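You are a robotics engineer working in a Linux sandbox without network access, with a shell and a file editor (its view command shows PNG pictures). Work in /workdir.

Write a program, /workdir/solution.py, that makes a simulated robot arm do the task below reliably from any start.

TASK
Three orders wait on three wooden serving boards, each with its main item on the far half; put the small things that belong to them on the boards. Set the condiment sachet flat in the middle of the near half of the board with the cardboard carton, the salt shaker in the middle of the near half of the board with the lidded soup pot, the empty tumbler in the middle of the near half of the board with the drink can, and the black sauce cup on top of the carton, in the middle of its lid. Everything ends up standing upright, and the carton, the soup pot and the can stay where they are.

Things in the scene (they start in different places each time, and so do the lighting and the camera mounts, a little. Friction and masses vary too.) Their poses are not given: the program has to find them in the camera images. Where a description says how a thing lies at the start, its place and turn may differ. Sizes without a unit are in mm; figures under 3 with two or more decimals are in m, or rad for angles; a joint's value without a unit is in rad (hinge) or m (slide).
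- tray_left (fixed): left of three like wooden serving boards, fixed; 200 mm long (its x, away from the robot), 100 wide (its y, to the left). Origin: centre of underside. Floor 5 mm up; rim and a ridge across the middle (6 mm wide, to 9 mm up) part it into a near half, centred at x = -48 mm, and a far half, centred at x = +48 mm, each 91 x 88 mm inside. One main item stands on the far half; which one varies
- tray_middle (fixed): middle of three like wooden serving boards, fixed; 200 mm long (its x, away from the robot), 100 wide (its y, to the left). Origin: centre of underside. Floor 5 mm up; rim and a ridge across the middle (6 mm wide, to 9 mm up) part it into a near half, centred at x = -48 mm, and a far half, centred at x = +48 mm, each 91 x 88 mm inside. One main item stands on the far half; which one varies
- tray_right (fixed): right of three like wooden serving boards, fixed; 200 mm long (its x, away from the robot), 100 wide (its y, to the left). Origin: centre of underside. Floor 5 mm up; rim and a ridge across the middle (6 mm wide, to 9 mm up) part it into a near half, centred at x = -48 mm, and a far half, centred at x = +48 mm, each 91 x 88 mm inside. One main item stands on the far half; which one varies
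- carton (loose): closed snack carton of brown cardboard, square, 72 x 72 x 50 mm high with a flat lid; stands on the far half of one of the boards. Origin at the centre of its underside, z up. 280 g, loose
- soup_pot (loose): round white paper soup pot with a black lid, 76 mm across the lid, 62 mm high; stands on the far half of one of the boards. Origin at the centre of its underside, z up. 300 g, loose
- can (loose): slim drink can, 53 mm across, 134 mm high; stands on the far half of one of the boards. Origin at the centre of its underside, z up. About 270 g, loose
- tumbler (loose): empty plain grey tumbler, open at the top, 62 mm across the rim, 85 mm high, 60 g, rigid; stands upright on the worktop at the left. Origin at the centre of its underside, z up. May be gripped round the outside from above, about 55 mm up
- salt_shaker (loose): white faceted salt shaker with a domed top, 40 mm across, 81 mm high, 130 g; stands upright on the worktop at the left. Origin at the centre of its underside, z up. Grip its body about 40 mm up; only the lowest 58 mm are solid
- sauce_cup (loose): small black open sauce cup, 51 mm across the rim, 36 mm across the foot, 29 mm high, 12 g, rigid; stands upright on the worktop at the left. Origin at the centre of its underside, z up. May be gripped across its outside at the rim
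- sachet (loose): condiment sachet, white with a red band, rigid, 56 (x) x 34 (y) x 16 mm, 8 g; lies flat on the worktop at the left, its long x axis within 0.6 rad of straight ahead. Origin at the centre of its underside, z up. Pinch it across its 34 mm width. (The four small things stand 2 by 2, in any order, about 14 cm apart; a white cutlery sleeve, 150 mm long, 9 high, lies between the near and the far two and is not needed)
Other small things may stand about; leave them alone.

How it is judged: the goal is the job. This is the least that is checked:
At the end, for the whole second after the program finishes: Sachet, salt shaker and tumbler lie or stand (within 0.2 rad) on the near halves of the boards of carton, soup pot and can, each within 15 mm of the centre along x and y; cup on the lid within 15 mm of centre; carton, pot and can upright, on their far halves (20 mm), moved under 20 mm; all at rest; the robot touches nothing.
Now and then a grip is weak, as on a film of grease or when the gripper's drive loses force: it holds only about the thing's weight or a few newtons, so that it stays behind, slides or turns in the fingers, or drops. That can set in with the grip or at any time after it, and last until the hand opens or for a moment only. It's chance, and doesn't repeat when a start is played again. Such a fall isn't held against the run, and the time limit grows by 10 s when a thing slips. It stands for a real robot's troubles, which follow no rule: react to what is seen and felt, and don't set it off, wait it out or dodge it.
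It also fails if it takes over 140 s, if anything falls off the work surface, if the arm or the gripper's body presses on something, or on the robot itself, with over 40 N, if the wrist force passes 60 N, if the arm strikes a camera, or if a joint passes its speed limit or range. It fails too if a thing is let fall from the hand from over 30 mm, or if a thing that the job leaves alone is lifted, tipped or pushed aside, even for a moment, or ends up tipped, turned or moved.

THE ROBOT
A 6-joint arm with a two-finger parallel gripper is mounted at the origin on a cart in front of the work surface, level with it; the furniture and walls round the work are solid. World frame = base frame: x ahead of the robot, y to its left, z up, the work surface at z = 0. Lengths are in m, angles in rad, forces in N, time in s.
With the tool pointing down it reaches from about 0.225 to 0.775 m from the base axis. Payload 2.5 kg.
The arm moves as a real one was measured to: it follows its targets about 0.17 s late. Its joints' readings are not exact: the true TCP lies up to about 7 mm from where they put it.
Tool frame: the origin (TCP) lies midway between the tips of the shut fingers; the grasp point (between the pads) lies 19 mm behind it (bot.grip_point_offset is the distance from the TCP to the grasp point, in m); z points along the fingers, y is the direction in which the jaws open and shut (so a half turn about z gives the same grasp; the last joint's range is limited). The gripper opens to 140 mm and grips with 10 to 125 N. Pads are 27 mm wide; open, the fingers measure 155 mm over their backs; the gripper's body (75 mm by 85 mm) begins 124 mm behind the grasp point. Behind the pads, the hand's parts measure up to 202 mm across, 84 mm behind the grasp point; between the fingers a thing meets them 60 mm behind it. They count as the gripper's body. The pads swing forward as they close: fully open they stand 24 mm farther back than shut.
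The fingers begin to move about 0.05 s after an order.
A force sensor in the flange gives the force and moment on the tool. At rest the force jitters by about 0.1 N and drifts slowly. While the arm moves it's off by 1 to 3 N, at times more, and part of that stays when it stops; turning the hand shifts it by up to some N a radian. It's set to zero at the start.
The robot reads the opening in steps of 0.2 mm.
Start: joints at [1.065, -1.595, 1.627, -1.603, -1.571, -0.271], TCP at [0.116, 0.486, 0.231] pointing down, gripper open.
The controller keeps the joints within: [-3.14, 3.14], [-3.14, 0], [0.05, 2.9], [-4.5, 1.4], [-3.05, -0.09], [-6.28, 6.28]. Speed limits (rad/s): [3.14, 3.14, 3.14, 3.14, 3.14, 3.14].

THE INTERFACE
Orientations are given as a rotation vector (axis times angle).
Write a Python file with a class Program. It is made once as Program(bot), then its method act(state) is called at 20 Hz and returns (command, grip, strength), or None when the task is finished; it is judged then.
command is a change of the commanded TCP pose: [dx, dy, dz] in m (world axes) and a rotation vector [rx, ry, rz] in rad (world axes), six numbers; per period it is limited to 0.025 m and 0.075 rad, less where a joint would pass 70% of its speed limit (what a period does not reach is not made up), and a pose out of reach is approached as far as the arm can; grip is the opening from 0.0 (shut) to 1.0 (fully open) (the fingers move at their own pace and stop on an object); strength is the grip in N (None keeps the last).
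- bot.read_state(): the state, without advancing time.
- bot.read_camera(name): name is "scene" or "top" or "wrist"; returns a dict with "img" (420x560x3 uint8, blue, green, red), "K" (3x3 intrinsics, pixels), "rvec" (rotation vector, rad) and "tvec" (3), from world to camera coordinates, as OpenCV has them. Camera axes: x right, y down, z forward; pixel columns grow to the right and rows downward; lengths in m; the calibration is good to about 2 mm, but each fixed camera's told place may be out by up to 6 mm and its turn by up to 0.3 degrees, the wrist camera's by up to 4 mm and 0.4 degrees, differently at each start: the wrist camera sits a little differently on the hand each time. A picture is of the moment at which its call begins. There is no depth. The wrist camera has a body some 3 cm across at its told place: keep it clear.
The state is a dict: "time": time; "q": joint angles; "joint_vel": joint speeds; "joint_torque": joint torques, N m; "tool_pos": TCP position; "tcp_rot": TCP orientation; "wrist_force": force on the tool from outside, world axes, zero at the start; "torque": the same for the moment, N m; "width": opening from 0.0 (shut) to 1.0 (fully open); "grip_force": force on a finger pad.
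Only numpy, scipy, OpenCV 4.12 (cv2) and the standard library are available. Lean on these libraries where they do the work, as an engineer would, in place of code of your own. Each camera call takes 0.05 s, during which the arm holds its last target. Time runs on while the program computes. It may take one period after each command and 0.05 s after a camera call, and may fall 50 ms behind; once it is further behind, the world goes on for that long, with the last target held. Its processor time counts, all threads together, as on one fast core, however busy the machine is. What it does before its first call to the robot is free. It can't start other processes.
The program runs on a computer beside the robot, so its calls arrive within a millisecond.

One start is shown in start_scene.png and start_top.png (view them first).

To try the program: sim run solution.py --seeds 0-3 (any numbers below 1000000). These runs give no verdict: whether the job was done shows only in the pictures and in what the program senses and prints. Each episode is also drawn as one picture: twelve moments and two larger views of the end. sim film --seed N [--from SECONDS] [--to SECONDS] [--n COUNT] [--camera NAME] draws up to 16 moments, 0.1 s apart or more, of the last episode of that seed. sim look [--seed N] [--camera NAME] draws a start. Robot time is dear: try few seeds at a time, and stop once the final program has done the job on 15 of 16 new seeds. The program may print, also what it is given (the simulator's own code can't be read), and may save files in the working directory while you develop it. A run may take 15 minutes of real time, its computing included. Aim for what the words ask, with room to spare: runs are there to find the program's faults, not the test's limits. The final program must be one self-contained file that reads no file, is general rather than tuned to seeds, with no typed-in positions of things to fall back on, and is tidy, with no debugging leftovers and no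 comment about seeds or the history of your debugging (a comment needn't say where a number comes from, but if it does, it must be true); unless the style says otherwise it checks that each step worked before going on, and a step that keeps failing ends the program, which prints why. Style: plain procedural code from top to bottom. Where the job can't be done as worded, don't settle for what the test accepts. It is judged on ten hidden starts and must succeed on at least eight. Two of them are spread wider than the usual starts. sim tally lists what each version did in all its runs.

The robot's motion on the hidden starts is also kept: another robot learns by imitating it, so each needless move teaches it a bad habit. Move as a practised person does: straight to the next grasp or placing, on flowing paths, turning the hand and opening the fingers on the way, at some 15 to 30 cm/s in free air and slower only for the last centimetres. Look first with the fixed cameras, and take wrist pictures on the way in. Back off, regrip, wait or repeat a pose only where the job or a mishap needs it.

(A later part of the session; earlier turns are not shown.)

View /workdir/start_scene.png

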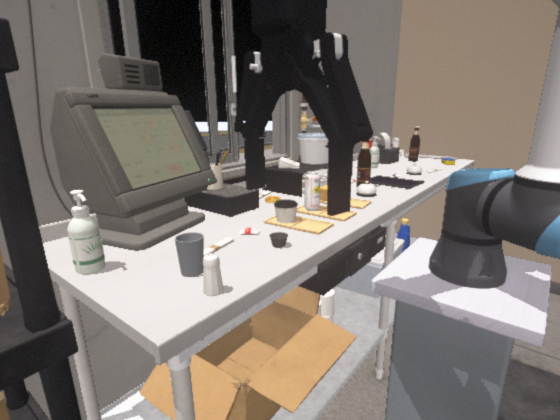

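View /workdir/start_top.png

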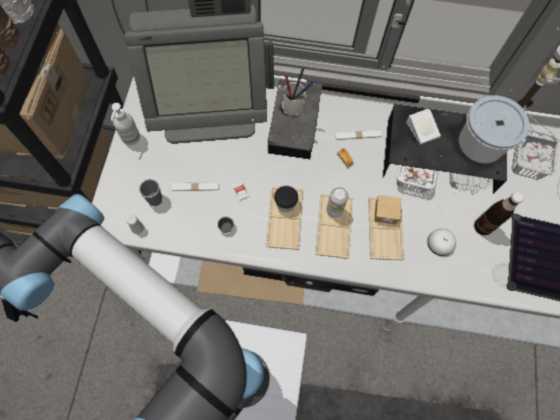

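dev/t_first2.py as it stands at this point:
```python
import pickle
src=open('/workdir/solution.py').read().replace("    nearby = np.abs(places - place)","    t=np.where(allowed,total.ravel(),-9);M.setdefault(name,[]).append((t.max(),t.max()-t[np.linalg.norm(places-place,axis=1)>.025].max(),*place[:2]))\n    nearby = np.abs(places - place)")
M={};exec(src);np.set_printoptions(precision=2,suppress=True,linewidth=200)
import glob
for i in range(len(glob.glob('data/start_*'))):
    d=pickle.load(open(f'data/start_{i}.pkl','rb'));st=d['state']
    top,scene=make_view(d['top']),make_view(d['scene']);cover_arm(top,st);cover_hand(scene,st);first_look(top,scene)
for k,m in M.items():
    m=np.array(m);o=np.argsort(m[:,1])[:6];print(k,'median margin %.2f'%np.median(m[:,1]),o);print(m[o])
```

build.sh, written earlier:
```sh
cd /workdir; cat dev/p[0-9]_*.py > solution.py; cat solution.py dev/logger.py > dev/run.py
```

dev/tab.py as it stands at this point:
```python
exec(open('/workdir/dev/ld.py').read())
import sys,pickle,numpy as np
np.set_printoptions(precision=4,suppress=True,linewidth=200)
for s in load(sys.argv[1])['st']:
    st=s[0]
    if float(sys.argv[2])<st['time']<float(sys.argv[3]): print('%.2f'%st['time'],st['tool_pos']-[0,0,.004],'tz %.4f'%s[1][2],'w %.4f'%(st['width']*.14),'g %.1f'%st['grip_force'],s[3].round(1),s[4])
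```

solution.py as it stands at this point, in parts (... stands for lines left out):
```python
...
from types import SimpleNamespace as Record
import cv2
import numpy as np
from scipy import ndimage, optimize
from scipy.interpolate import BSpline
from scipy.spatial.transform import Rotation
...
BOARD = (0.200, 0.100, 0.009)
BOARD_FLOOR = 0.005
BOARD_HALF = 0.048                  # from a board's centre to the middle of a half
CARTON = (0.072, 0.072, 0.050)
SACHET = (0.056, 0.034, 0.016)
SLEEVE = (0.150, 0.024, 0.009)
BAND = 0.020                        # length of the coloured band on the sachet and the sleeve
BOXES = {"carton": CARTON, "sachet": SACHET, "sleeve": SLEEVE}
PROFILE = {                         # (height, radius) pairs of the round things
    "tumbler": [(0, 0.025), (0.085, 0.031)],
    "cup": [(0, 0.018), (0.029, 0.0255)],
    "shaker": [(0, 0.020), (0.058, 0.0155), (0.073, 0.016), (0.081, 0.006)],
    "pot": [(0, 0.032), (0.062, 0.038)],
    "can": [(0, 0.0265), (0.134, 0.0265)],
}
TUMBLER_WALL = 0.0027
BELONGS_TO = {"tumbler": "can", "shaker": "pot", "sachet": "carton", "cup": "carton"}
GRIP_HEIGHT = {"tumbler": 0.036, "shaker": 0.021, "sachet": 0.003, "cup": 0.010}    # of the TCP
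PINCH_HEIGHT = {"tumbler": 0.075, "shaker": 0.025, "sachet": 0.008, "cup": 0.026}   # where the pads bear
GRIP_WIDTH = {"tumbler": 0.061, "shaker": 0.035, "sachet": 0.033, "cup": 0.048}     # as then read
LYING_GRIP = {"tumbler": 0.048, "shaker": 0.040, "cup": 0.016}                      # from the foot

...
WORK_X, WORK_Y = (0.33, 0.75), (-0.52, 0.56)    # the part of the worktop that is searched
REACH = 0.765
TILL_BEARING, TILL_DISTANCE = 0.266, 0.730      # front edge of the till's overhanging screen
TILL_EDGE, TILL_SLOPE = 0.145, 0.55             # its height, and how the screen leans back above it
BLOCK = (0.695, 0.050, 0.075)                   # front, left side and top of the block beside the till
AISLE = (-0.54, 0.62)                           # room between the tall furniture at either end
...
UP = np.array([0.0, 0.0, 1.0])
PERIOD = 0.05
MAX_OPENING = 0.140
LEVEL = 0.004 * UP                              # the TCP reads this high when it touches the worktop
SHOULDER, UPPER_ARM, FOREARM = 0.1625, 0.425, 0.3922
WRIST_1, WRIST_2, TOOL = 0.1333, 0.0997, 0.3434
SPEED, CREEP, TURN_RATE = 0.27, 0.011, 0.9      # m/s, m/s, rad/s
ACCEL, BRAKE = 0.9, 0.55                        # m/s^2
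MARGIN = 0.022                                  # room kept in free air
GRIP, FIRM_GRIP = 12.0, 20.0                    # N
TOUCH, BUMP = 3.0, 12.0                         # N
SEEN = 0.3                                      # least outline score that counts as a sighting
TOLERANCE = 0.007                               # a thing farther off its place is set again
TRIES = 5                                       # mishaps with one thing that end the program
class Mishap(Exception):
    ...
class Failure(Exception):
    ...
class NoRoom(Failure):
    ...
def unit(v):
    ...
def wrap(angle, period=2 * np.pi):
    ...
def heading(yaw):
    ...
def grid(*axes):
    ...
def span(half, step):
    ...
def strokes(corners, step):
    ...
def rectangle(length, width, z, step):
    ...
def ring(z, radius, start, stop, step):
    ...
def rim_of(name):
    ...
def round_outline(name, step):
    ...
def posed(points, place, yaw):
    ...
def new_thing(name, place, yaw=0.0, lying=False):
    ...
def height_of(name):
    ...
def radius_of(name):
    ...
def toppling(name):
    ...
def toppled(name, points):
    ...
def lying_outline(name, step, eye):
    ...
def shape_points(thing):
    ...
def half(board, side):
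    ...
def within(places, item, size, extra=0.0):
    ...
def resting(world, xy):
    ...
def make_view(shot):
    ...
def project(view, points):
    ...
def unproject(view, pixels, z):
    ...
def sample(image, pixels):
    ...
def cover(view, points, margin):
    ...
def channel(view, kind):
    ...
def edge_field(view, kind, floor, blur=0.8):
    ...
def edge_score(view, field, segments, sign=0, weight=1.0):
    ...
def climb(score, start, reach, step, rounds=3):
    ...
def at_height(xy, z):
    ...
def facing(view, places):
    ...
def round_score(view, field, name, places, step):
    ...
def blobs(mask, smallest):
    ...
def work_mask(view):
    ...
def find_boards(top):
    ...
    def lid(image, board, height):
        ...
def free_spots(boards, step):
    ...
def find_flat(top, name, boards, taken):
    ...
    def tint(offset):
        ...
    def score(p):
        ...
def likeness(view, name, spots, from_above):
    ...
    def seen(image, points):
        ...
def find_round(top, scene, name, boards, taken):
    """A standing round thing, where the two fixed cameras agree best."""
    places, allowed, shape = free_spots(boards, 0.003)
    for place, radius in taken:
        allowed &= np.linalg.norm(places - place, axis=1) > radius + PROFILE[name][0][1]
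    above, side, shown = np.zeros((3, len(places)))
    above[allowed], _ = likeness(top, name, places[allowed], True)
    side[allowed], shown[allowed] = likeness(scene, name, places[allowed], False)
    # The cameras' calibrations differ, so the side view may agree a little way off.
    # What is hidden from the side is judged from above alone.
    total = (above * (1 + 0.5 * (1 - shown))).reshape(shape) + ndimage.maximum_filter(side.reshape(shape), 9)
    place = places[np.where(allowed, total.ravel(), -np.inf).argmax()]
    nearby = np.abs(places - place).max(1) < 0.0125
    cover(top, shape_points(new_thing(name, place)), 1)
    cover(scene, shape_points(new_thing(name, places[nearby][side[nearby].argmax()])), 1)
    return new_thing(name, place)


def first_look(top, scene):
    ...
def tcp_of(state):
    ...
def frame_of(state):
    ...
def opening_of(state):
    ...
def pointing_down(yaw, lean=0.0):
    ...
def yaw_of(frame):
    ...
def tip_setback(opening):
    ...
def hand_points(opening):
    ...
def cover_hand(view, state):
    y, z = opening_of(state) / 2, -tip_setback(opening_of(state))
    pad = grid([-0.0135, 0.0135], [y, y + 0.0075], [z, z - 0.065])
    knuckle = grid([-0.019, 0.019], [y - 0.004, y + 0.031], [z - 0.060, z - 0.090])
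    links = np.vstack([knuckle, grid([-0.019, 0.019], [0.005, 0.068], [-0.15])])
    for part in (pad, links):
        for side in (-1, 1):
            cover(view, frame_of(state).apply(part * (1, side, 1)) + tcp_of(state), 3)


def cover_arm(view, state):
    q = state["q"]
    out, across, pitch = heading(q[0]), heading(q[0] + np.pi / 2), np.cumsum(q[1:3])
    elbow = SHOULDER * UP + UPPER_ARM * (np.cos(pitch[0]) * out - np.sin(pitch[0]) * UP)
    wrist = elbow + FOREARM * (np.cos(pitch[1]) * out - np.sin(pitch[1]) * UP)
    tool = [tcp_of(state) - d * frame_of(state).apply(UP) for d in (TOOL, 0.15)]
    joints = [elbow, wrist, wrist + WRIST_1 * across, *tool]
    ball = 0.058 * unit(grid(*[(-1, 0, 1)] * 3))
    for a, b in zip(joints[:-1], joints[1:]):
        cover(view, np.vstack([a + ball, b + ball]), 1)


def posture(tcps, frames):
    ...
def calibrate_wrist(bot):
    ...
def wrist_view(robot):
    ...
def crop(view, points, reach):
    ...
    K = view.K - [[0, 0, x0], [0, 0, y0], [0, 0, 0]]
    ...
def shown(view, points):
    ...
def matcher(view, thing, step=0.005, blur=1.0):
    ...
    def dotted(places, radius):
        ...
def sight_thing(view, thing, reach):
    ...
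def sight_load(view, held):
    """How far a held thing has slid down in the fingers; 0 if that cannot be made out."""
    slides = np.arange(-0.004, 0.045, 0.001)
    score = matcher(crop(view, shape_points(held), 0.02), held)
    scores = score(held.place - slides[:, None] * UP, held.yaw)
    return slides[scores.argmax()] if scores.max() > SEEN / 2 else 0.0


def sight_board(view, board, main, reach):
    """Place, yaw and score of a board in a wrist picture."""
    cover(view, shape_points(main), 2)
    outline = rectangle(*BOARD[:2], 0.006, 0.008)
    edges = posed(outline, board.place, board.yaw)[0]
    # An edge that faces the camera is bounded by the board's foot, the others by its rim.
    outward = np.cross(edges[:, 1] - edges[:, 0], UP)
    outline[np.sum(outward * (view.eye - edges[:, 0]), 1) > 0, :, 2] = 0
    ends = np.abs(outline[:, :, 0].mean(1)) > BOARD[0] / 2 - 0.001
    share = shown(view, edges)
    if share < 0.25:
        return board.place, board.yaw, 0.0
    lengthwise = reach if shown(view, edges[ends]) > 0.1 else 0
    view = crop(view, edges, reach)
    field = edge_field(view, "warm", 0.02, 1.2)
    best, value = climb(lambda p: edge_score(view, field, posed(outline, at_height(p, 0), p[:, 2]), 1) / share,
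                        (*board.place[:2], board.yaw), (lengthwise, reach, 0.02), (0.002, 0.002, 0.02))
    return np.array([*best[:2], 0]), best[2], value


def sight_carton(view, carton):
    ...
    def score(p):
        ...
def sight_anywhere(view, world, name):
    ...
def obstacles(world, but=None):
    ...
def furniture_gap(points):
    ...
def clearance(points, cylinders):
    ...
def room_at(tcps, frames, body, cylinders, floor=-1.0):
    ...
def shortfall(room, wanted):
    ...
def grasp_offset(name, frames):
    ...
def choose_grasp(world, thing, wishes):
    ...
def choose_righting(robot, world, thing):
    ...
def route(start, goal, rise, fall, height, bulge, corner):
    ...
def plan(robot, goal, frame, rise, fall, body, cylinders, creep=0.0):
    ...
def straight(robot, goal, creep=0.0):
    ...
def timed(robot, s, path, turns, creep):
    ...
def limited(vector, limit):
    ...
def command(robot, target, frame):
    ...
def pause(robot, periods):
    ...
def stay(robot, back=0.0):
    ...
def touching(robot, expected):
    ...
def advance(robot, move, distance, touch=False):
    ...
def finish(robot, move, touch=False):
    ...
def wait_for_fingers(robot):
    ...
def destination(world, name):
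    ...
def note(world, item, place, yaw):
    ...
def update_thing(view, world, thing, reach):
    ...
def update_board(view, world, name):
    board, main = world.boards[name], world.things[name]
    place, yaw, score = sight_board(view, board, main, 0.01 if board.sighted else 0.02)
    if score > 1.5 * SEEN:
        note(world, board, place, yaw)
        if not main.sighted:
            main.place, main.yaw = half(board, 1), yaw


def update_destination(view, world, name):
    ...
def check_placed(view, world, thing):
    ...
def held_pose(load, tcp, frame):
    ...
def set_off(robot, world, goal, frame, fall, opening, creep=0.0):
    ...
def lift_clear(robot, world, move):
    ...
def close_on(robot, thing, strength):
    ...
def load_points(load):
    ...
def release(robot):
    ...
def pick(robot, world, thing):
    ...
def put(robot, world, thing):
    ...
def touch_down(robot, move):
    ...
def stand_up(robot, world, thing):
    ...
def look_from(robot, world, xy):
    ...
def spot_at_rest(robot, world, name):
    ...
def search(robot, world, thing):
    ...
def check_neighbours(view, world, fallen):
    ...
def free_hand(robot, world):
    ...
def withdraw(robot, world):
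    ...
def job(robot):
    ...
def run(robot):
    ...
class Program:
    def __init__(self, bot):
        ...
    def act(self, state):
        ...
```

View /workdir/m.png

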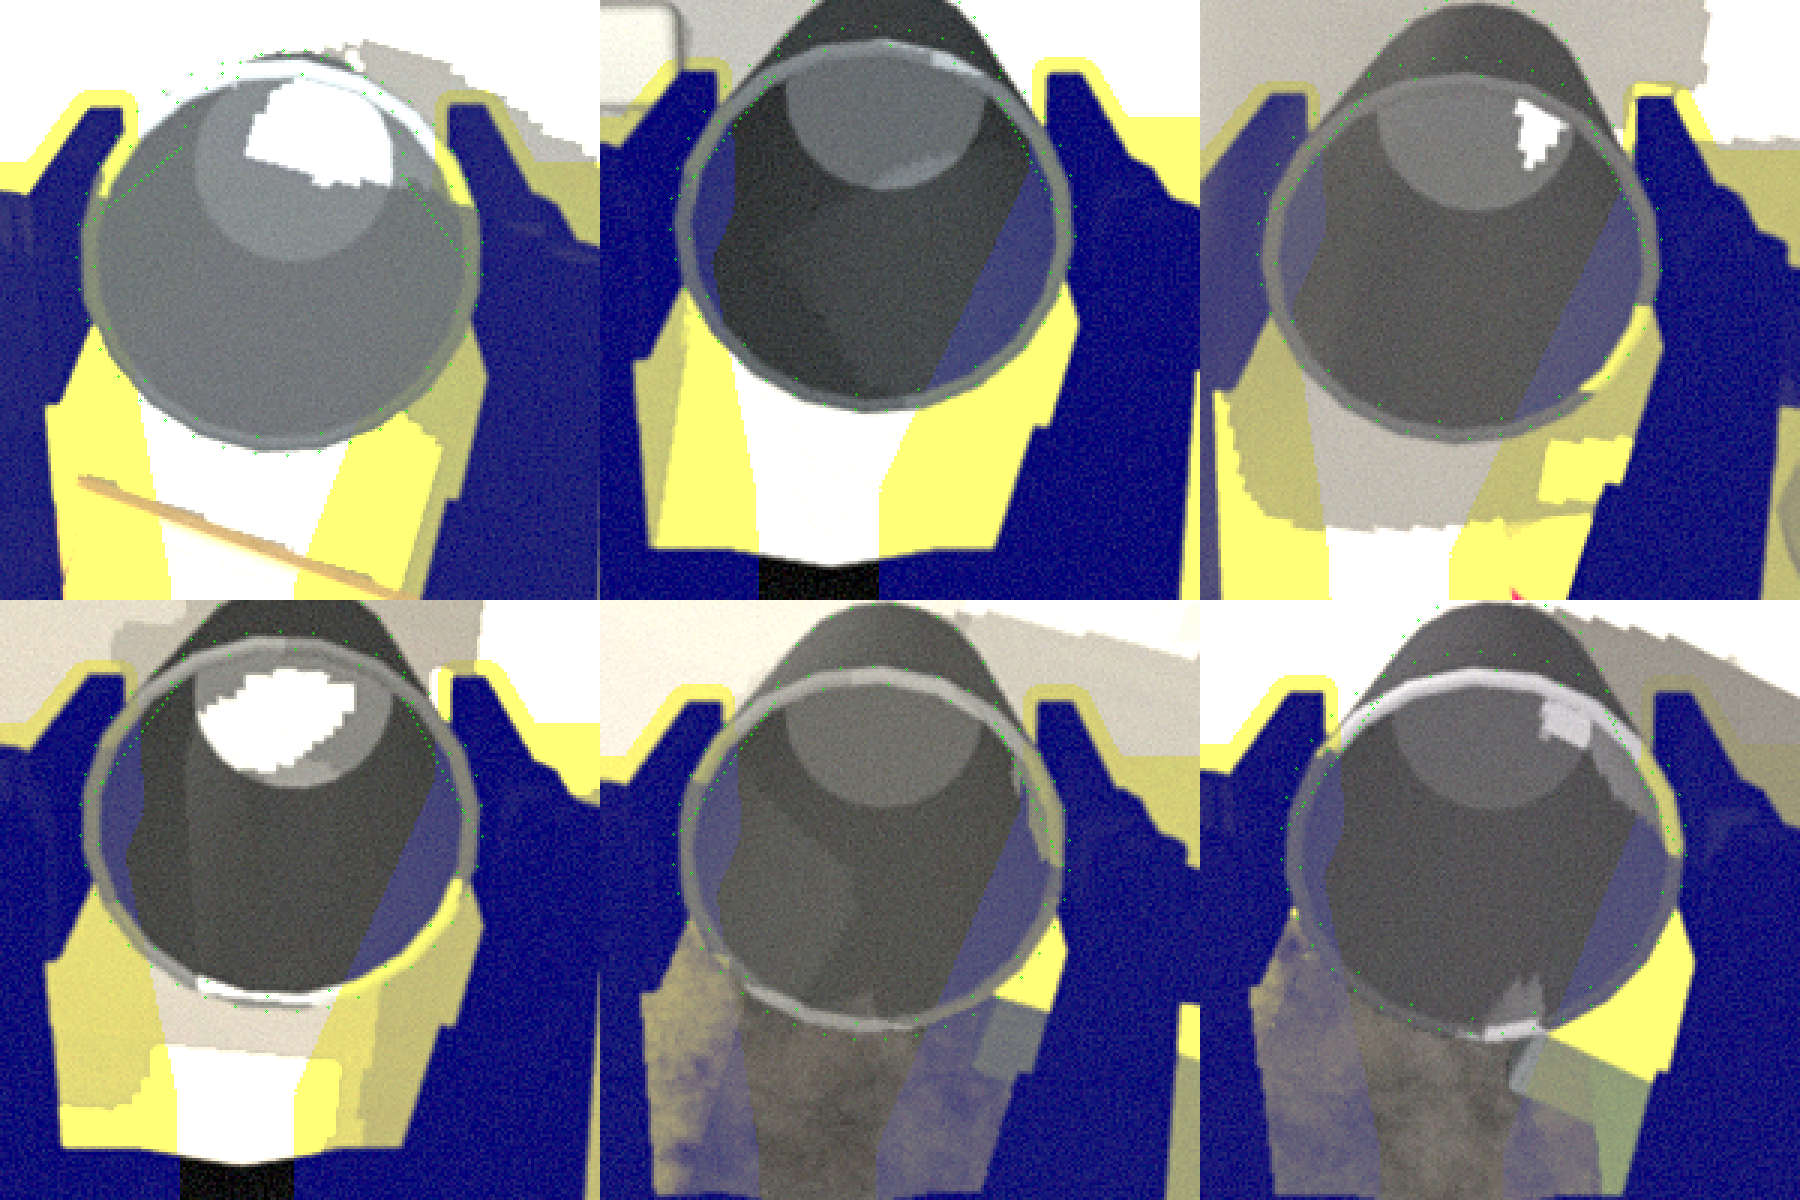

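```bash
cd /workdir; python3 - <<'E'
exec(open('/workdir/dev/ed.py').read())
sub(P2,"[y - 0.004, y + 0.031], [z - 0.060, z - 0.090]","[y + 0.007, y + 0.031], [z - 0.060, z - 0.090]")
sub(P2,"grid([-0.019, 0.019], [0.005, 0.068], [-0.15])","grid([-0.019, 0.019], [0.014, 0.068], [-0.15])")
sub(P2,"for part in (pad, links):\n        for side in (-1, 1):\n            cover(view, frame_of(state).apply(part * (1, side, 1)) + tcp_of(state), 3)","for part in (pad, links):\n        for side in (-1, 1):\n            cover(view, frame_of(state).apply(part * (1, side, 1)) + tcp_of(state), 2)")
sub(P2,"ball = 0.058 * unit","ball = 0.047 * unit")
sub(P1,"(0.085, 0.031)]","(0.085, 0.0307)]"); sub(P1,"TUMBLER_WALL = 0.0027","TUMBLER_WALL = 0.0025")
between(P1,"    above, side, shown = ","    place = places[np.where",'''    above, side, top_share, side_share = np.zeros((4, len(places)))
    above[allowed], top_share[allowed] = likeness(top, name, places[allowed], True)
    side[allowed], side_share[allowed] = likeness(scene, name, places[allowed], False)
    # The cameras' calibrations differ, so the side view may agree a little way off.
    # Where one camera's view is blocked, the other counts for more.
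    agreement = ndimage.maximum_filter(side.reshape(shape), 9).ravel()
    total = above * (1.5 - 0.5 * side_share) + agreement * (1.5 - 0.5 * top_share)
''')
sub(P1,"np.where(allowed, total.ravel(), -np.inf)","np.where(allowed, total, -np.inf)")
E
sh dev/build.sh; python3 dev/t_first2.py | tail -7
(cat dev/run.py dev/hook.py; echo "_DROP={'tumbler','shaker'}") > dev/run_drop.py; time sim run dev/run_drop.py --seeds 53-56
```

```text
shaker median margin 0.50 [ 3 45 16 44 12 33]
[[0.64 0.03 0.48 0.22]
 [0.85 0.16 0.43 0.19]
 [1.1  0.22 0.43 0.48]
 [1.01 0.26 0.51 0.27]
 [0.91 0.27 0.36 0.29]
 [0.84 0.29 0.41 0.15]]
seed 53: ran (51.35 s, 1.45 s of it while the program computed)
  peaks (forces smoothed over 0.04 s; joint_speed as a share of its limit): {'wrist_N': 14.15, 'joint_speed': 0.34}
  printed:
    [5.2] DROP shaker [0.457 0.019 0.079]
    [5.5] Mishap: the shaker slipped out of the fingers.
    [21.3] DROP tumbler [0.425 0.314 0.089]
    [21.6] Mishap: the tumbler slipped out of the fingers.
    [33.5] Mishap: the sachet stays behind.
    [35.5] Mishap: the sachet stays behind.
    [37.5] Mishap: the sachet stays behind.
    [39.5] Mishap: the sachet stays behind.
    [50.0] Done: all four things were seen standing in their places.
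    log /workdir/data/run_8726634747.pkl ['shaker 4.0mm', 'tumbler 382.0mm', 'tumbler 0.7mm', 'sachet 0.8mm', 'cup 0.7mm'] minscore {'tumbler': 0.43, 'shaker': 0.38, 'cup': 0.52, 'sachet': 0.27} slide [1, 1, 1, 1, 1, 1, 6, 6, 6, 6, 5, 0, 0, 0, 1, 1, 1, 0] mingrip 0.0
seed 54: ran (40.26 s, 1.16 s of it while the program computed)
  peaks (forces smoothed over 0.04 s; joint_speed as a share of its limit): {'wrist_N': 15.19, 'joint_speed': 0.45}
  printed:
    [5.4] DROP shaker [0.395 0.068 0.079]
    [5.7] Mishap: the shaker slipped out of the fingers.
    [9.7] Mishap: the grip on the shaker gives way.
    [18.3] Mishap: the grip on the tumbler gives way.
    [19.9] DROP tumbler [0.437 0.395 0.089]
    [20.3] Mishap: the tumbler slipped out of the fingers.
    [39.0] Done: all four things were seen standing in their places.
    log /workdir/data/run_8762320161.pkl ['shaker 313.7mm', 'shaker 2.5mm', 'tumbler 469.8mm', 'tumbler 1.5mm', 'sachet 0.9mm', 'cup 0.5mm'] minscore {'shaker': 0.34, 'tumbler': 0.43, 'sachet': 0.28, 'cup': 0.47} slide [0, 1, -1, -1, -2, 1, 0, 0, 0, 0, 5, -2, -2, -2, 1, 1, 1, 1] mingrip 0.0
seed 55: ran (60.21 s, 1.91 s of it while the program computed)
  peaks (forces smoothed over 0.04 s; joint_speed as a share of its limit): {'wrist_N': 14.99, 'joint_speed': 0.31}
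  printed:
    [5.1] DROP tumbler [0.456 0.17  0.191]
    [5.4] Mishap: the tumbler slipped out of the fingers.
    [11.8] Mishap: the grip on the tumbler gives way.
    [25.3] Mishap: the tumbler does not stand in its place.
    [30.7] Mishap: the tumbler does not stand in its place.
    [39.4] DROP shaker [0.456 0.226 0.065]
    [39.7] Mishap: the shaker slipped out of the fingers.
    [58.9] Done: all four things were seen standing in their places.
    log /workdir/data/run_8772071366.pkl ['tumbler 9.7mm', 'tumbler 12.3mm', 'tumbler 0.5mm', 'shaker 410.1mm', 'shaker 1.5mm', 'sachet 1.9mm', 'cup 0.3mm'] minscore {'shaker': 0.36, 'cup': 0.47, 'tumbler': 0.35, 'sachet': 0.3} slide [1, 0, 0, 0, 0, 1, 1, 1, 1, 5, 4, 3, 2, 1, 0, 0, 6, 0, 0, 0, 0, 0] mingrip 0.0
seed 56: ran (56.35 s, 2.25 s of it while the program computed)
  peaks (forces smoothed over 0.04 s; joint_speed as a share of its limit): {'wrist_N': 11.0, 'joint_speed': 0.4}
  printed:
    [4.8] DROP tumbler [0.511 0.199 0.088]
    [5.1] Mishap: the tumbler slipped out of the fingers.
    [22.0] DROP shaker [0.432 0.148 0.078]
    [22.4] Mishap: the shaker slipped out of the fingers.
    [55.0] Done: all four things were seen standing in their places.
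    log /workdir/data/run_8736286010.pkl ['tumbler 1.5mm', 'shaker 6.5mm', 'sachet 0.6mm', 'cup 0.3mm'] minscore {'tumbler': 0.37, 'sachet': 0.29, 'shaker': 0.29, 'cup': 0.54} slide [1, 1, 8, -2, -2, -2, -2, 0, 0, 0, 0] mingrip 0.0
seed 53 drawn, picture: /workdir/pics/film_68_53.png
seed 54 drawn, picture: /workdir/pics/film_68_54.png
seed 55 drawn, picture: /workdir/pics/film_68_55.png
seed 56 drawn, picture: /workdir/pics/film_68_56.png
4 run

real	2m31.641s
user	0m0.034s
sys	0m0.009s
```

```bash
cd /workdir; T0=32 T1=36 python3 dev/show.py data/run_8726634747.pkl; cp m.png m2.png; T0=5 T1=34 python3 dev/show.py data/run_8772071366.pkl | grep -v board;  python3 -c "
import cv2,numpy as np
cv2.imwrite('m.png',np.vstack([cv2.imread(f) for f in ('m2.png','m.png')])[:2200])
cv2.imwrite('m1.png',np.vstack([np.hstack([cv2.imread(f'pics/film_68_{s}.png')[675:] for s in r]) for r in ((53,54),(55,56))]))"
```

View /workdir/m.png

View /workdir/m1.png

```text
32.10 sight_thing sachet [0.5116 0.2572 0.    ] 0.184 score 0.61 cpu 0.004 eye [0.57 0.17 0.3 ]
32.35 sight_thing sachet [0.5116 0.2577 0.    ] 0.184 score 0.57 cpu 0.004 eye [0.58 0.23 0.29]
33.15 sight_thing sachet [0.512  0.2572 0.    ] 0.184 score 0.27 cpu 0.004 eye [0.58 0.26 0.23]
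33.50 sight_load sachet [0.5113 0.2576 0.0059] 0.184 score 6.00 cpu 0.004 eye [0.58 0.26 0.24]
34.75 sight_thing sachet [0.512  0.2577 0.    ] 0.184 score 0.59 cpu 0.008 eye [0.58 0.26 0.23]
35.15 sight_thing sachet [0.512  0.2572 0.    ] 0.184 score 0.28 cpu 0.004 eye [0.58 0.26 0.23]
35.50 sight_load sachet [0.5116 0.2576 0.0058] 0.184 score 6.00 cpu 0.004 eye [0.58 0.26 0.24]
6.98 sight_anywhere tumbler [0.4865 0.0215 0.    ] 5.120 score 0.66 cpu 0.243 eye [0.49 0.07 0.39]
7.28 sight_anywhere tumbler [0.4867 0.0212 0.    ] 5.112 score 0.66 cpu 0.204 eye [0.49 0.07 0.39]
8.48 sight_thing tumbler [0.4867 0.0212 0.    ] 5.112 score 0.66 cpu 0.008 eye [0.49 0.07 0.39]
8.48 sight_thing tumbler [0.4864 0.0196 0.    ] 5.112 score 0.46 cpu 0.008 eye [ 0.54 -0.03  0.39]
8.48 sight_thing tumbler [0.4859 0.0236 0.    ] 8.098 score 0.36 cpu 0.004 eye [0.49 0.07 0.39]
8.48 sight_thing tumbler [0.4895 0.014  0.    ] 8.394 score 0.37 cpu 0.008 eye [ 0.54 -0.03  0.39]
8.48 sight_thing cup [0.5443 0.1718 0.    ] 0.000 score 0.66 cpu 0.008 eye [ 0.54 -0.03  0.39]
14.69 sight_anywhere tumbler [0.4836 0.0118 0.    ] 5.136 score 0.54 cpu 0.228 eye [0.53 0.01 0.39]
14.97 sight_anywhere tumbler [0.4824 0.0144 0.    ] 5.136 score 0.55 cpu 0.219 eye [0.52 0.01 0.39]
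15.27 sight_anywhere tumbler [0.4835 0.0121 0.    ] 5.136 score 0.55 cpu 0.227 eye [0.52 0.01 0.39]
15.57 sight_anywhere tumbler [0.4827 0.0137 0.    ] 5.136 score 0.55 cpu 0.226 eye [0.52 0.01 0.39]
16.48 sight_thing tumbler [0.4835 0.0118 0.    ] 5.136 score 0.55 cpu 0.008 eye [0.52 0.01 0.39]
16.48 sight_thing tumbler [0.4835 0.0134 0.    ] 5.136 score 0.63 cpu 0.008 eye [0.5  0.05 0.39]
16.48 sight_thing tumbler [0.4822 0.0153 0.    ] 8.102 score 0.39 cpu 0.008 eye [0.52 0.01 0.39]
16.48 sight_thing tumbler [0.4835 0.017  0.    ] 8.198 score 0.35 cpu 0.007 eye [0.5  0.05 0.39]
16.48 sight_thing cup [0.5446 0.173  0.    ] 0.000 score 0.70 cpu 0.009 eye [0.5  0.05 0.39]
16.48 sight_thing shaker [0.4548 0.2383 0.    ] 0.000 score 0.68 cpu 0.014 eye [0.5  0.05 0.39]
25.32 sight_thing tumbler [ 0.4236 -0.3678  0.005 ] 5.136 score 0.48 cpu 0.012 eye [ 0.28 -0.35  0.28]
26.02 sight_thing tumbler [ 0.4241 -0.3678  0.005 ] 5.136 score 0.55 cpu 0.012 eye [ 0.3  -0.34  0.34]
26.02 sight_thing tumbler [ 0.4244 -0.3678  0.005 ] 5.136 score 0.52 cpu 0.008 eye [ 0.3  -0.34  0.35]
27.02 sight_thing tumbler [ 0.4256 -0.3683  0.005 ] 5.136 score 0.67 cpu 0.008 eye [ 0.46 -0.39  0.36]
28.07 sight_thing tumbler [ 0.4261 -0.3686  0.005 ] 5.136 score 0.45 cpu 0.008 eye [ 0.48 -0.4   0.26]
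28.43 sight_load tumbler [ 0.4259 -0.3683  0.0169] 5.136 score 0.00 cpu 0.004 eye [ 0.48 -0.4   0.27]
28.43 sight_load tumbler [ 0.4259 -0.3684  0.0238] 5.141 score 0.00 cpu 0.004 eye [ 0.48 -0.4   0.28]
28.43 sight_load tumbler [ 0.4262 -0.3687  0.0309] 5.148 score 0.00 cpu 0.004 eye [ 0.49 -0.4   0.29]
28.93 sight_load tumbler [ 0.4299 -0.3697  0.0522] 5.262 score 0.00 cpu 0.006 eye [ 0.49 -0.4   0.31]
30.68 sight_thing tumbler [ 0.4328 -0.3707  0.005 ] -0.048 score 0.64 cpu 0.012 eye [ 0.5  -0.39  0.32]
31.32 sight_thing tumbler [ 0.4325 -0.3707  0.005 ] -0.048 score 0.56 cpu 0.012 eye [ 0.5  -0.37  0.37]
31.32 sight_thing tumbler [ 0.4325 -0.3707  0.005 ] -0.048 score 0.58 cpu 0.010 eye [ 0.5  -0.37  0.38]
31.82 sight_thing tumbler [ 0.4325 -0.3711  0.005 ] -0.048 score 0.67 cpu 0.008 eye [ 0.49 -0.39  0.36]
32.77 sight_thing tumbler [ 0.4328 -0.3711  0.005 ] -0.048 score 0.45 cpu 0.004 eye [ 0.49 -0.4   0.26]
33.12 sight_load tumbler [ 0.4325 -0.3708  0.0159] -0.048 score 1.00 cpu 0.008 eye [ 0.49 -0.4   0.27]
33.12 sight_load tumbler [ 0.4325 -0.3708  0.0228] -0.044 score 1.00 cpu 0.004 eye [ 0.49 -0.4   0.28]
33.12 sight_load tumbler [ 0.4328 -0.3711  0.0298] -0.037 score 1.00 cpu 0.008 eye [ 0.49 -0.4   0.29]
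33.67 sight_load tumbler [ 0.4248 -0.3705  0.0498] 0.093 score 1.00 cpu 0.004 eye [ 0.49 -0.4   0.31]
```

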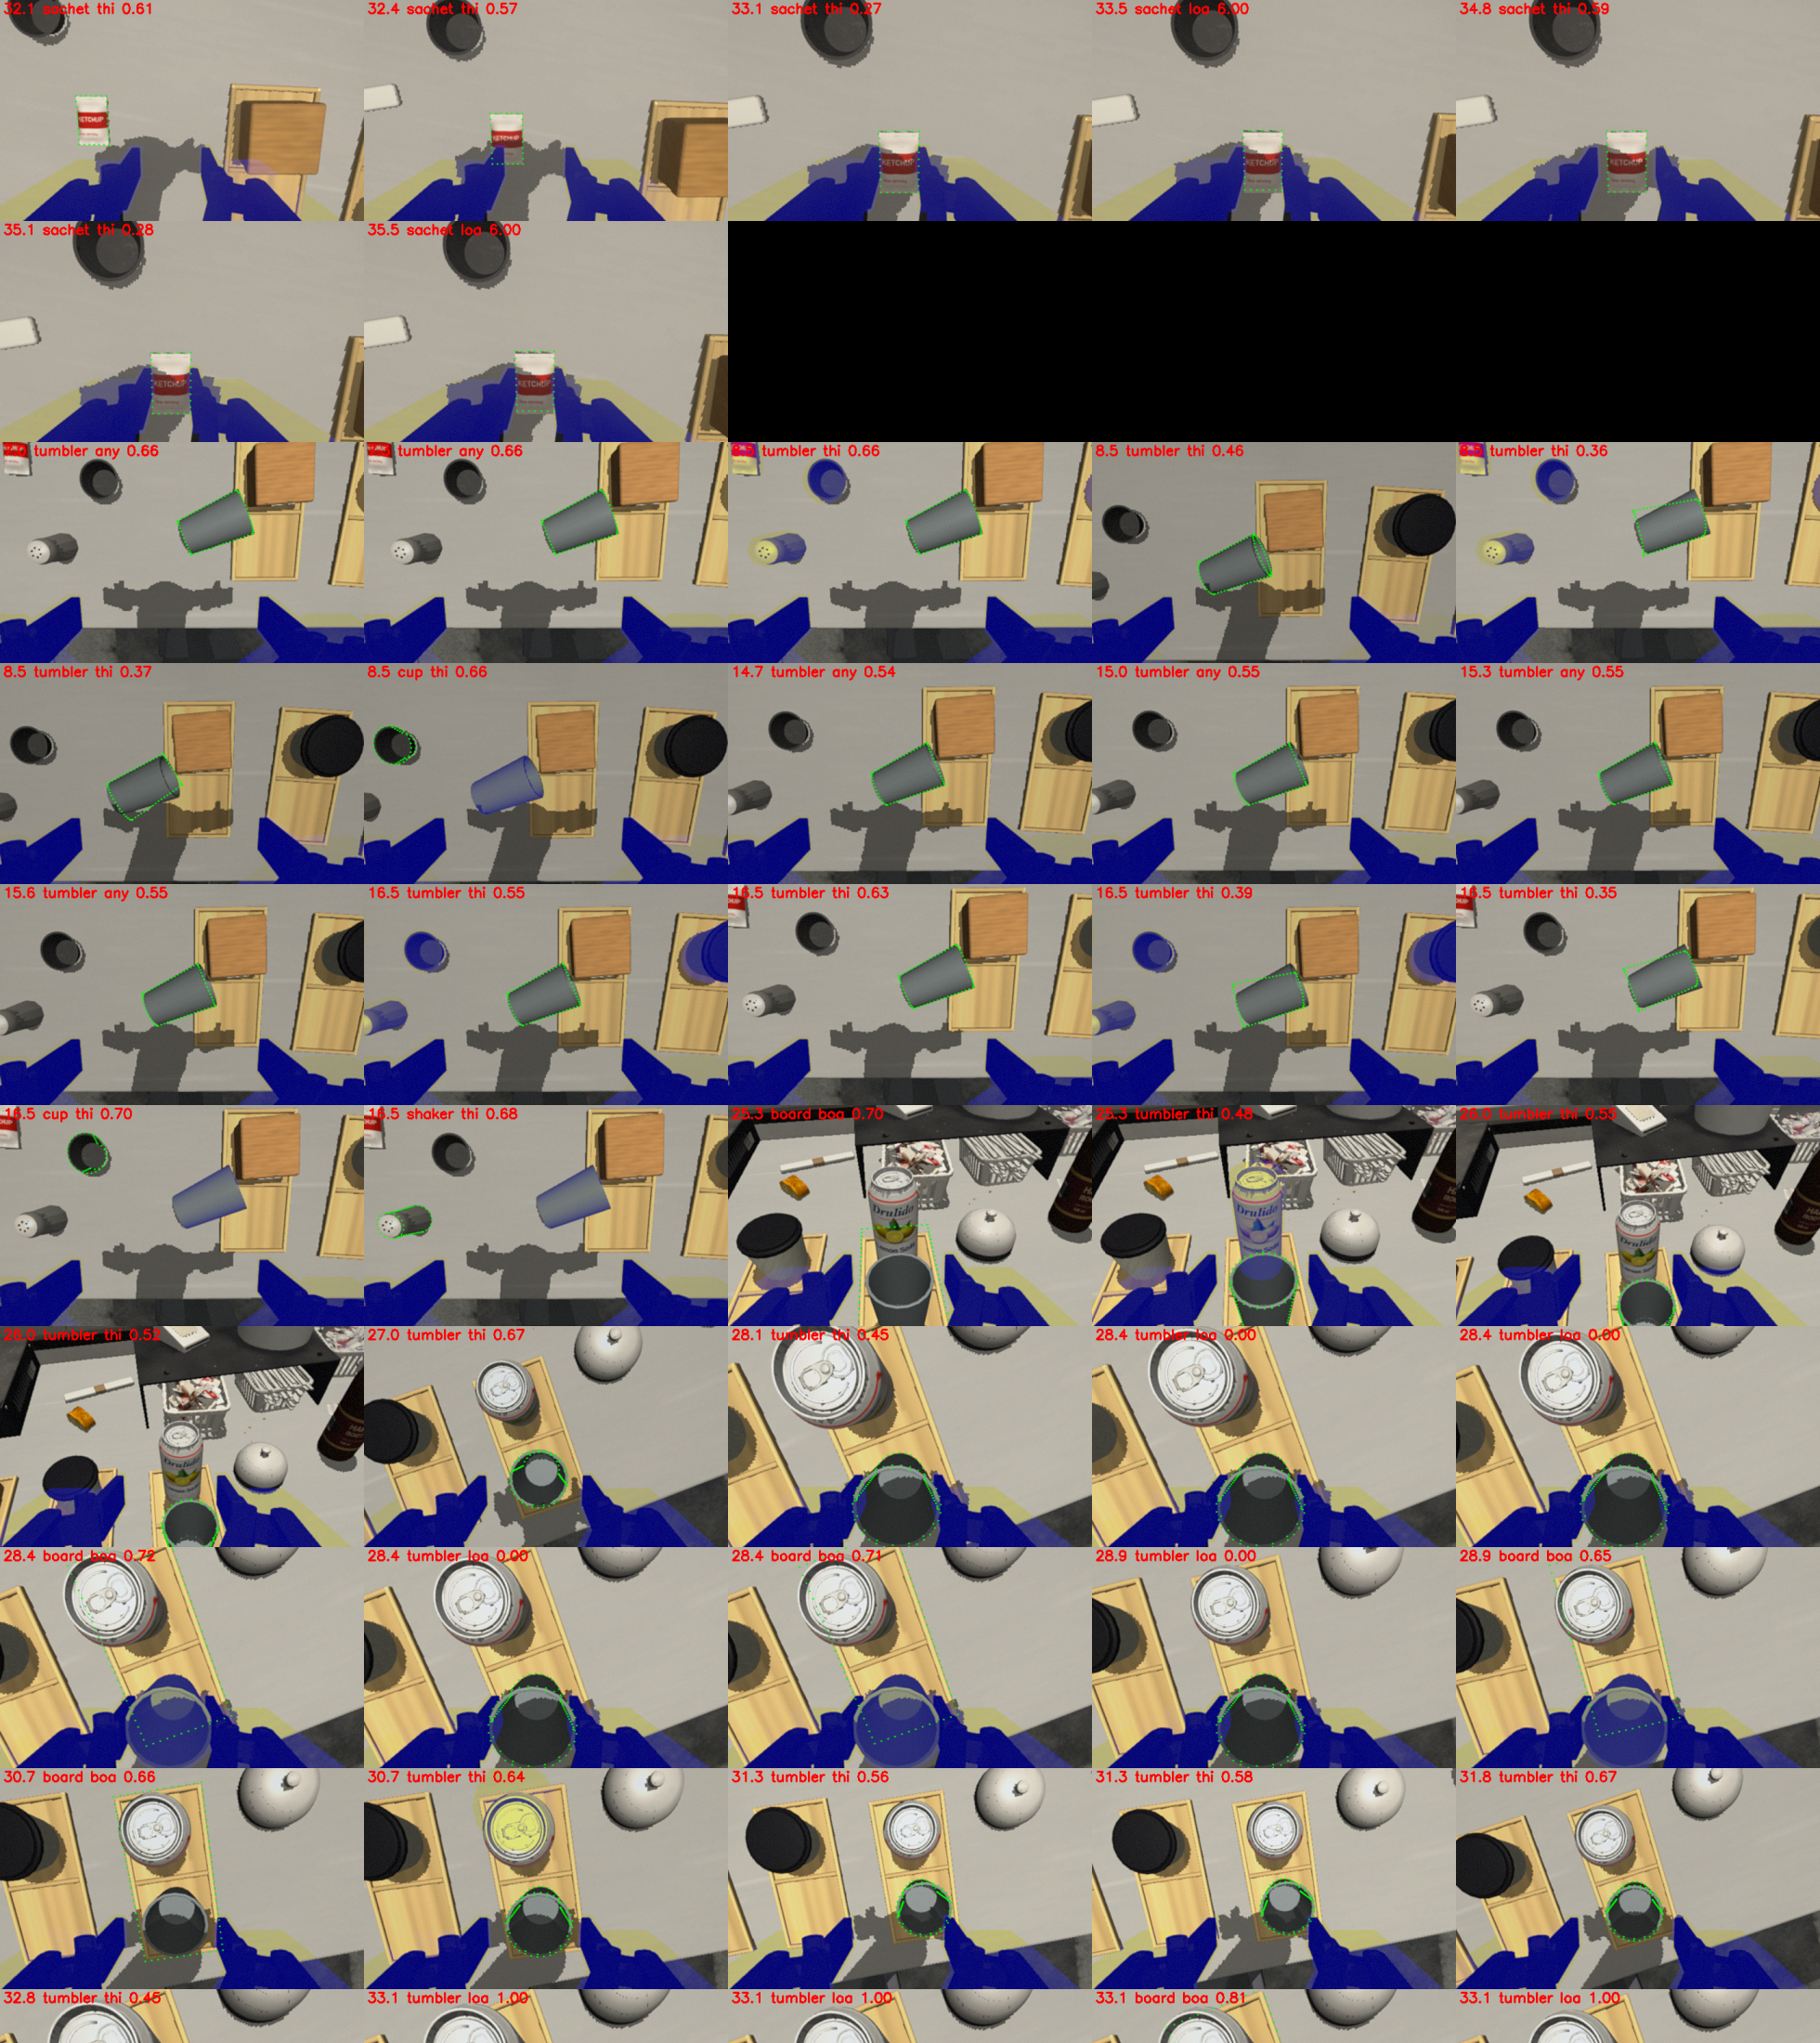

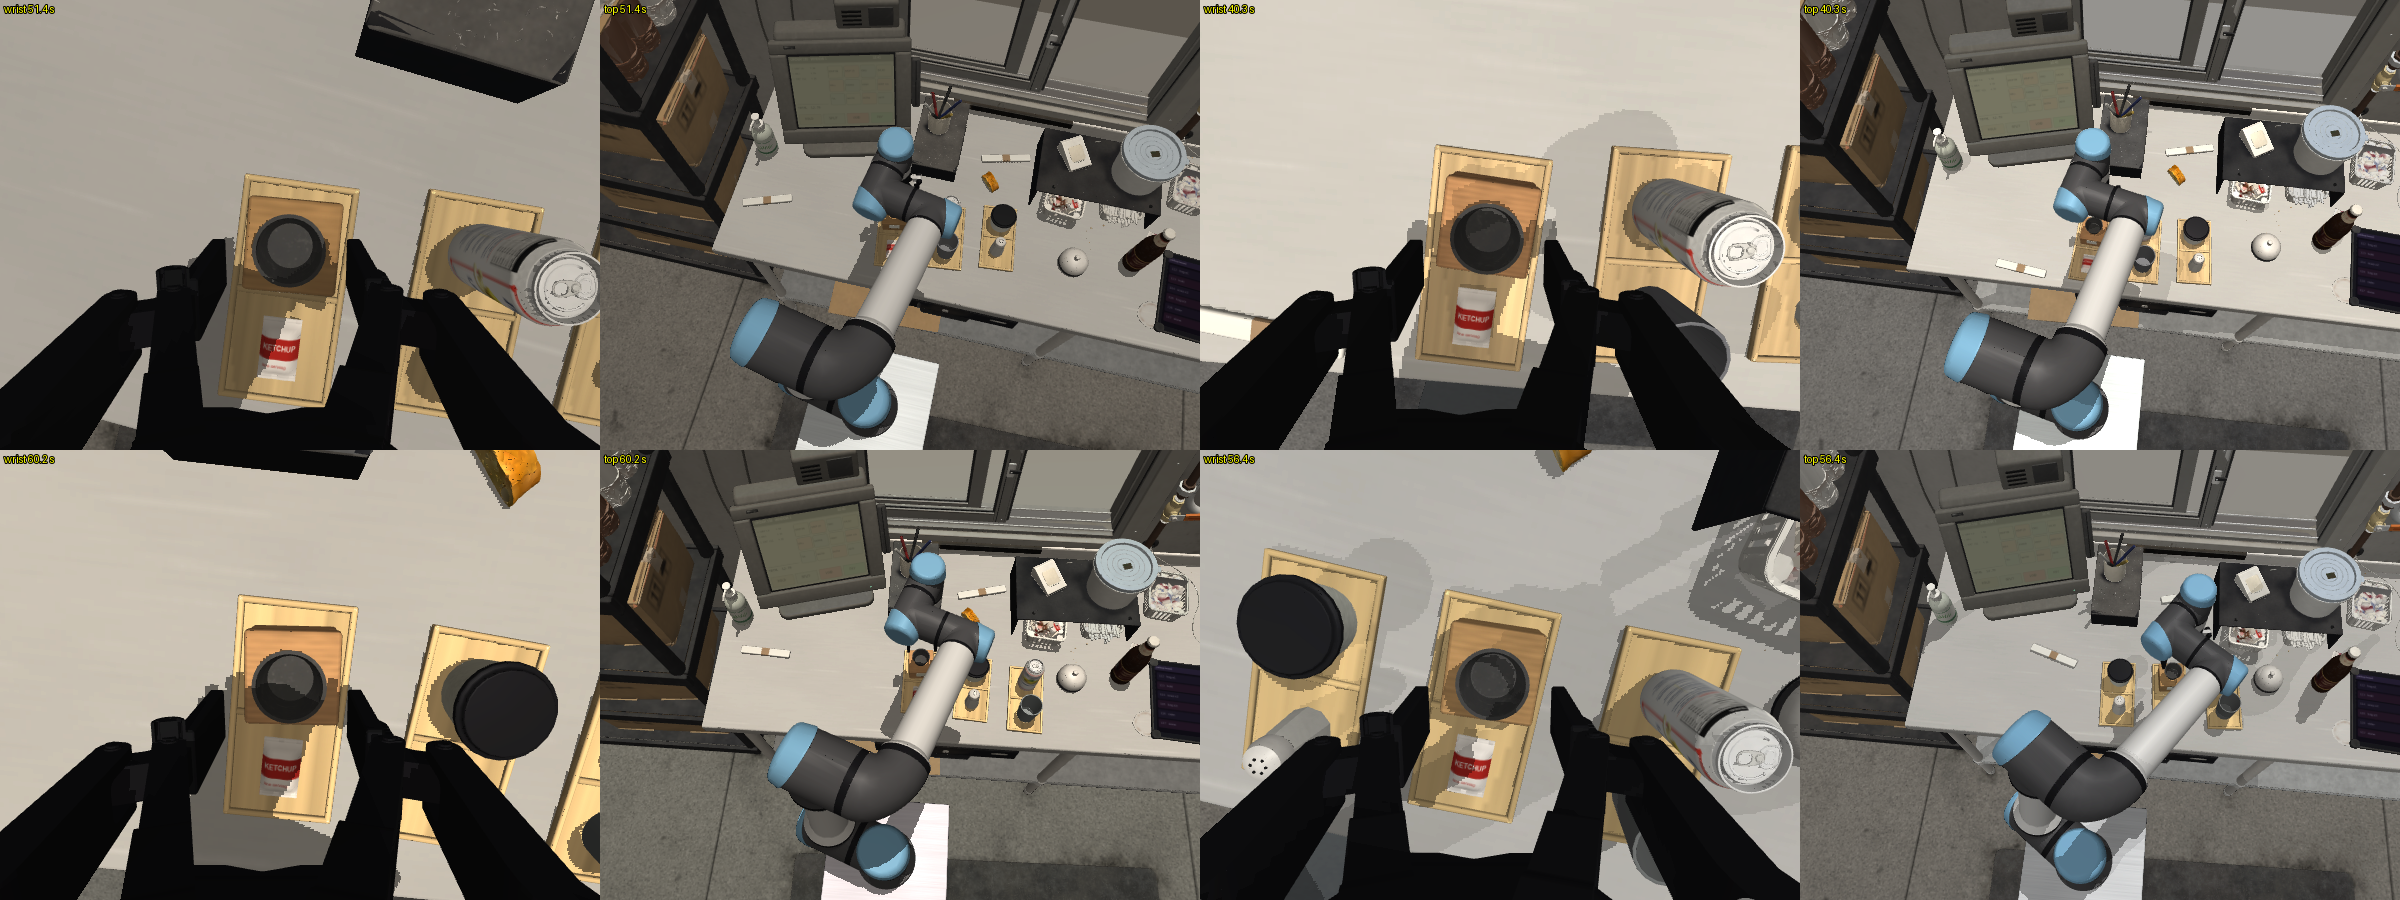

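```bash
cd /workdir; python3 - <<'E'
exec(open('/workdir/dev/ld.py').read());exec(open('/workdir/solution.py').read())
np.set_printoptions(precision=4,suppress=True,linewidth=200)
for f in sorted(glob.glob('data/run_*.pkl')):
    L=load(f);print(f)
    for fn,v,it,a,r,t,cpu in L['sight']:
        if fn=='sight_board':
            cover(v,shape_points(a[0]),2);o=rectangle(*BOARD[:2],.006,.008);e=posed(o,it.place,it.yaw)[0];x=o[:,:,0].mean(1)
            print('%.1f'%t,a[0].name,it.place[:2],r[0][:2],'%.3f sc %.2f share %.2f near %.2f far %.2f'%(r[1],r[2],shown(v,e),shown(v,e[x<-.099]),shown(v,e[x>.099])))
E
```

```text
data/run_8726634747.pkl
17.2 pot [ 0.5518 -0.2568] [ 0.5518 -0.2591] 0.086 sc 0.63 share 0.41 near 0.79 far 0.04
28.7 can [ 0.5191 -0.1039] [ 0.52   -0.1082] 0.110 sc 0.73 share 0.57 near 0.29 far 0.62
29.0 can [ 0.52   -0.1082] [ 0.5197 -0.1087] 0.110 sc 0.80 share 0.54 near 0.00 far 0.79
29.2 can [ 0.5197 -0.1087] [ 0.5193 -0.1087] 0.114 sc 0.84 share 0.42 near 0.00 far 0.38
30.9 can [ 0.5193 -0.1087] [ 0.5193 -0.1087] 0.114 sc 0.68 share 0.85 near 1.00 far 0.33
42.1 carton [0.4906 0.0462] [0.4898 0.0477] 0.139 sc 0.79 share 0.53 near 0.04 far 0.79
42.4 carton [0.4898 0.0477] [0.4903 0.0472] 0.142 sc 0.84 share 0.58 near 0.04 far 0.80
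42.7 carton [0.4903 0.0472] [0.4903 0.0469] 0.142 sc 0.79 share 0.47 near 0.00 far 0.00
44.1 carton [0.4903 0.0469] [0.4901 0.0466] 0.146 sc 0.79 share 0.45 near 0.67 far 0.00
data/run_8736286010.pkl
16.5 can [ 0.4979 -0.3608] [ 0.4967 -0.3648] 0.065 sc 0.52 share 0.41 near 0.25 far 0.00
22.1 pot [ 0.4752 -0.0523] [ 0.4788 -0.0531] 0.033 sc 0.73 share 0.44 near 0.00 far 0.54
39.5 pot [ 0.4788 -0.0531] [ 0.4784 -0.0528] 0.030 sc 0.61 share 0.81 near 1.00 far 0.54
45.8 carton [ 0.4812 -0.2016] [ 0.4863 -0.2072] 0.057 sc 0.81 share 0.58 near 0.00 far 1.00
46.0 carton [ 0.4863 -0.2072] [ 0.4858 -0.2068] 0.062 sc 0.82 share 0.51 near 0.00 far 1.00
46.2 carton [ 0.4858 -0.2068] [ 0.485  -0.2068] 0.062 sc 0.83 share 0.62 near 0.00 far 1.00
47.8 carton [ 0.485  -0.2068] [ 0.485  -0.2065] 0.062 sc 0.85 share 0.55 near 0.67 far 0.00
data/run_8762320161.pkl
12.2 pot [ 0.4869 -0.2743] [ 0.4833 -0.2791] 0.050 sc 0.72 share 0.64 near 0.96 far 0.00
12.4 pot [ 0.4833 -0.2791] [ 0.4833 -0.2786] 0.050 sc 0.70 share 0.62 near 0.21 far 0.58
12.7 pot [ 0.4833 -0.2786] [ 0.4829 -0.2778] 0.054 sc 0.74 share 0.53 near 0.00 far 0.58
14.4 pot [ 0.4829 -0.2778] [ 0.4829 -0.2763] 0.054 sc 0.74 share 0.73 near 0.67 far 0.62
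25.5 can [ 0.4681 -0.1194] [ 0.4684 -0.1274] 0.012 sc 0.73 share 0.69 near 0.71 far 0.58
25.8 can [ 0.4684 -0.1274] [ 0.4684 -0.1274] 0.015 sc 0.73 share 0.58 near 0.00 far 0.49
26.0 can [ 0.4684 -0.1274] [ 0.4679 -0.1269] 0.022 sc 0.73 share 0.44 near 0.00 far 0.29
27.8 can [ 0.4679 -0.1269] [ 0.4674 -0.1254] 0.022 sc 0.63 share 0.89 near 1.00 far 0.33
31.0 carton [0.4502 0.0298] [0.4502 0.0295] -0.033 sc 0.67 share 0.44 near 0.00 far 1.00
31.3 carton [0.4502 0.0295] [0.451  0.0298] -0.039 sc 0.79 share 0.64 near 0.46 far 1.00
31.6 carton [0.451  0.0298] [0.4513 0.0295] -0.036 sc 0.82 share 0.69 near 0.00 far 1.00
33.1 carton [0.4513 0.0295] [0.4518 0.0298] -0.036 sc 0.81 share 0.59 near 0.67 far 0.00
data/run_8772071366.pkl
25.3 can [ 0.4651 -0.3707] [ 0.4807 -0.3735] -0.051 sc 0.70 share 0.62 near 0.08 far 0.25
28.4 can [ 0.4807 -0.3735] [ 0.4807 -0.3727] -0.048 sc 0.72 share 0.42 near 0.00 far 0.00
28.4 can [ 0.4807 -0.3727] [ 0.4807 -0.3727] -0.048 sc 0.71 share 0.43 near 0.00 far 0.00
28.9 can [ 0.4807 -0.3727] [ 0.4807 -0.3727] -0.048 sc 0.65 share 0.46 near 0.00 far 0.08
30.7 can [ 0.4807 -0.3727] [ 0.4685 -0.3724] -0.048 sc 0.66 share 0.70 near 0.88 far 0.25
33.1 can [ 0.4685 -0.3724] [ 0.4688 -0.3721] -0.048 sc 0.81 share 0.42 near 0.00 far 0.38
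33.1 can [ 0.4688 -0.3721] [ 0.4683 -0.3721] -0.045 sc 0.81 share 0.42 near 0.00 far 0.38
33.7 can [ 0.4683 -0.3721] [ 0.4683 -0.3724] -0.046 sc 0.80 share 0.45 near 0.00 far 0.29
35.4 can [ 0.4683 -0.3724] [ 0.4683 -0.3724] -0.046 sc 0.67 share 0.72 near 0.93 far 0.25
44.9 pot [ 0.5046 -0.22  ] [ 0.4943 -0.2183] -0.066 sc 0.70 share 0.51 near 0.46 far 0.46
45.2 pot [ 0.4943 -0.2183] [ 0.4938 -0.2183] -0.063 sc 0.82 share 0.51 near 0.00 far 0.58
45.5 pot [ 0.4938 -0.2183] [ 0.493 -0.218] -0.063 sc 0.79 share 0.47 near 0.00 far 0.52
47.2 pot [ 0.493 -0.218] [ 0.4927 -0.2183] -0.063 sc 0.83 share 0.72 near 0.67 far 0.58
51.4 carton [ 0.4999 -0.0548] [ 0.5054 -0.0591] 0.006 sc 0.82 share 0.49 near 0.50 far 0.71
51.6 carton [ 0.5054 -0.0591] [ 0.5054 -0.0594] 0.006 sc 0.79 share 0.46 near 0.12 far 0.00
51.9 carton [ 0.5054 -0.0594] [ 0.5054 -0.0594] 0.003 sc 0.78 share 0.33 near 0.00 far 0.00
53.4 carton [ 0.5054 -0.0594] [ 0.5042 -0.0597] 0.010 sc 0.82 share 0.59 near 0.67 far 0.00
```

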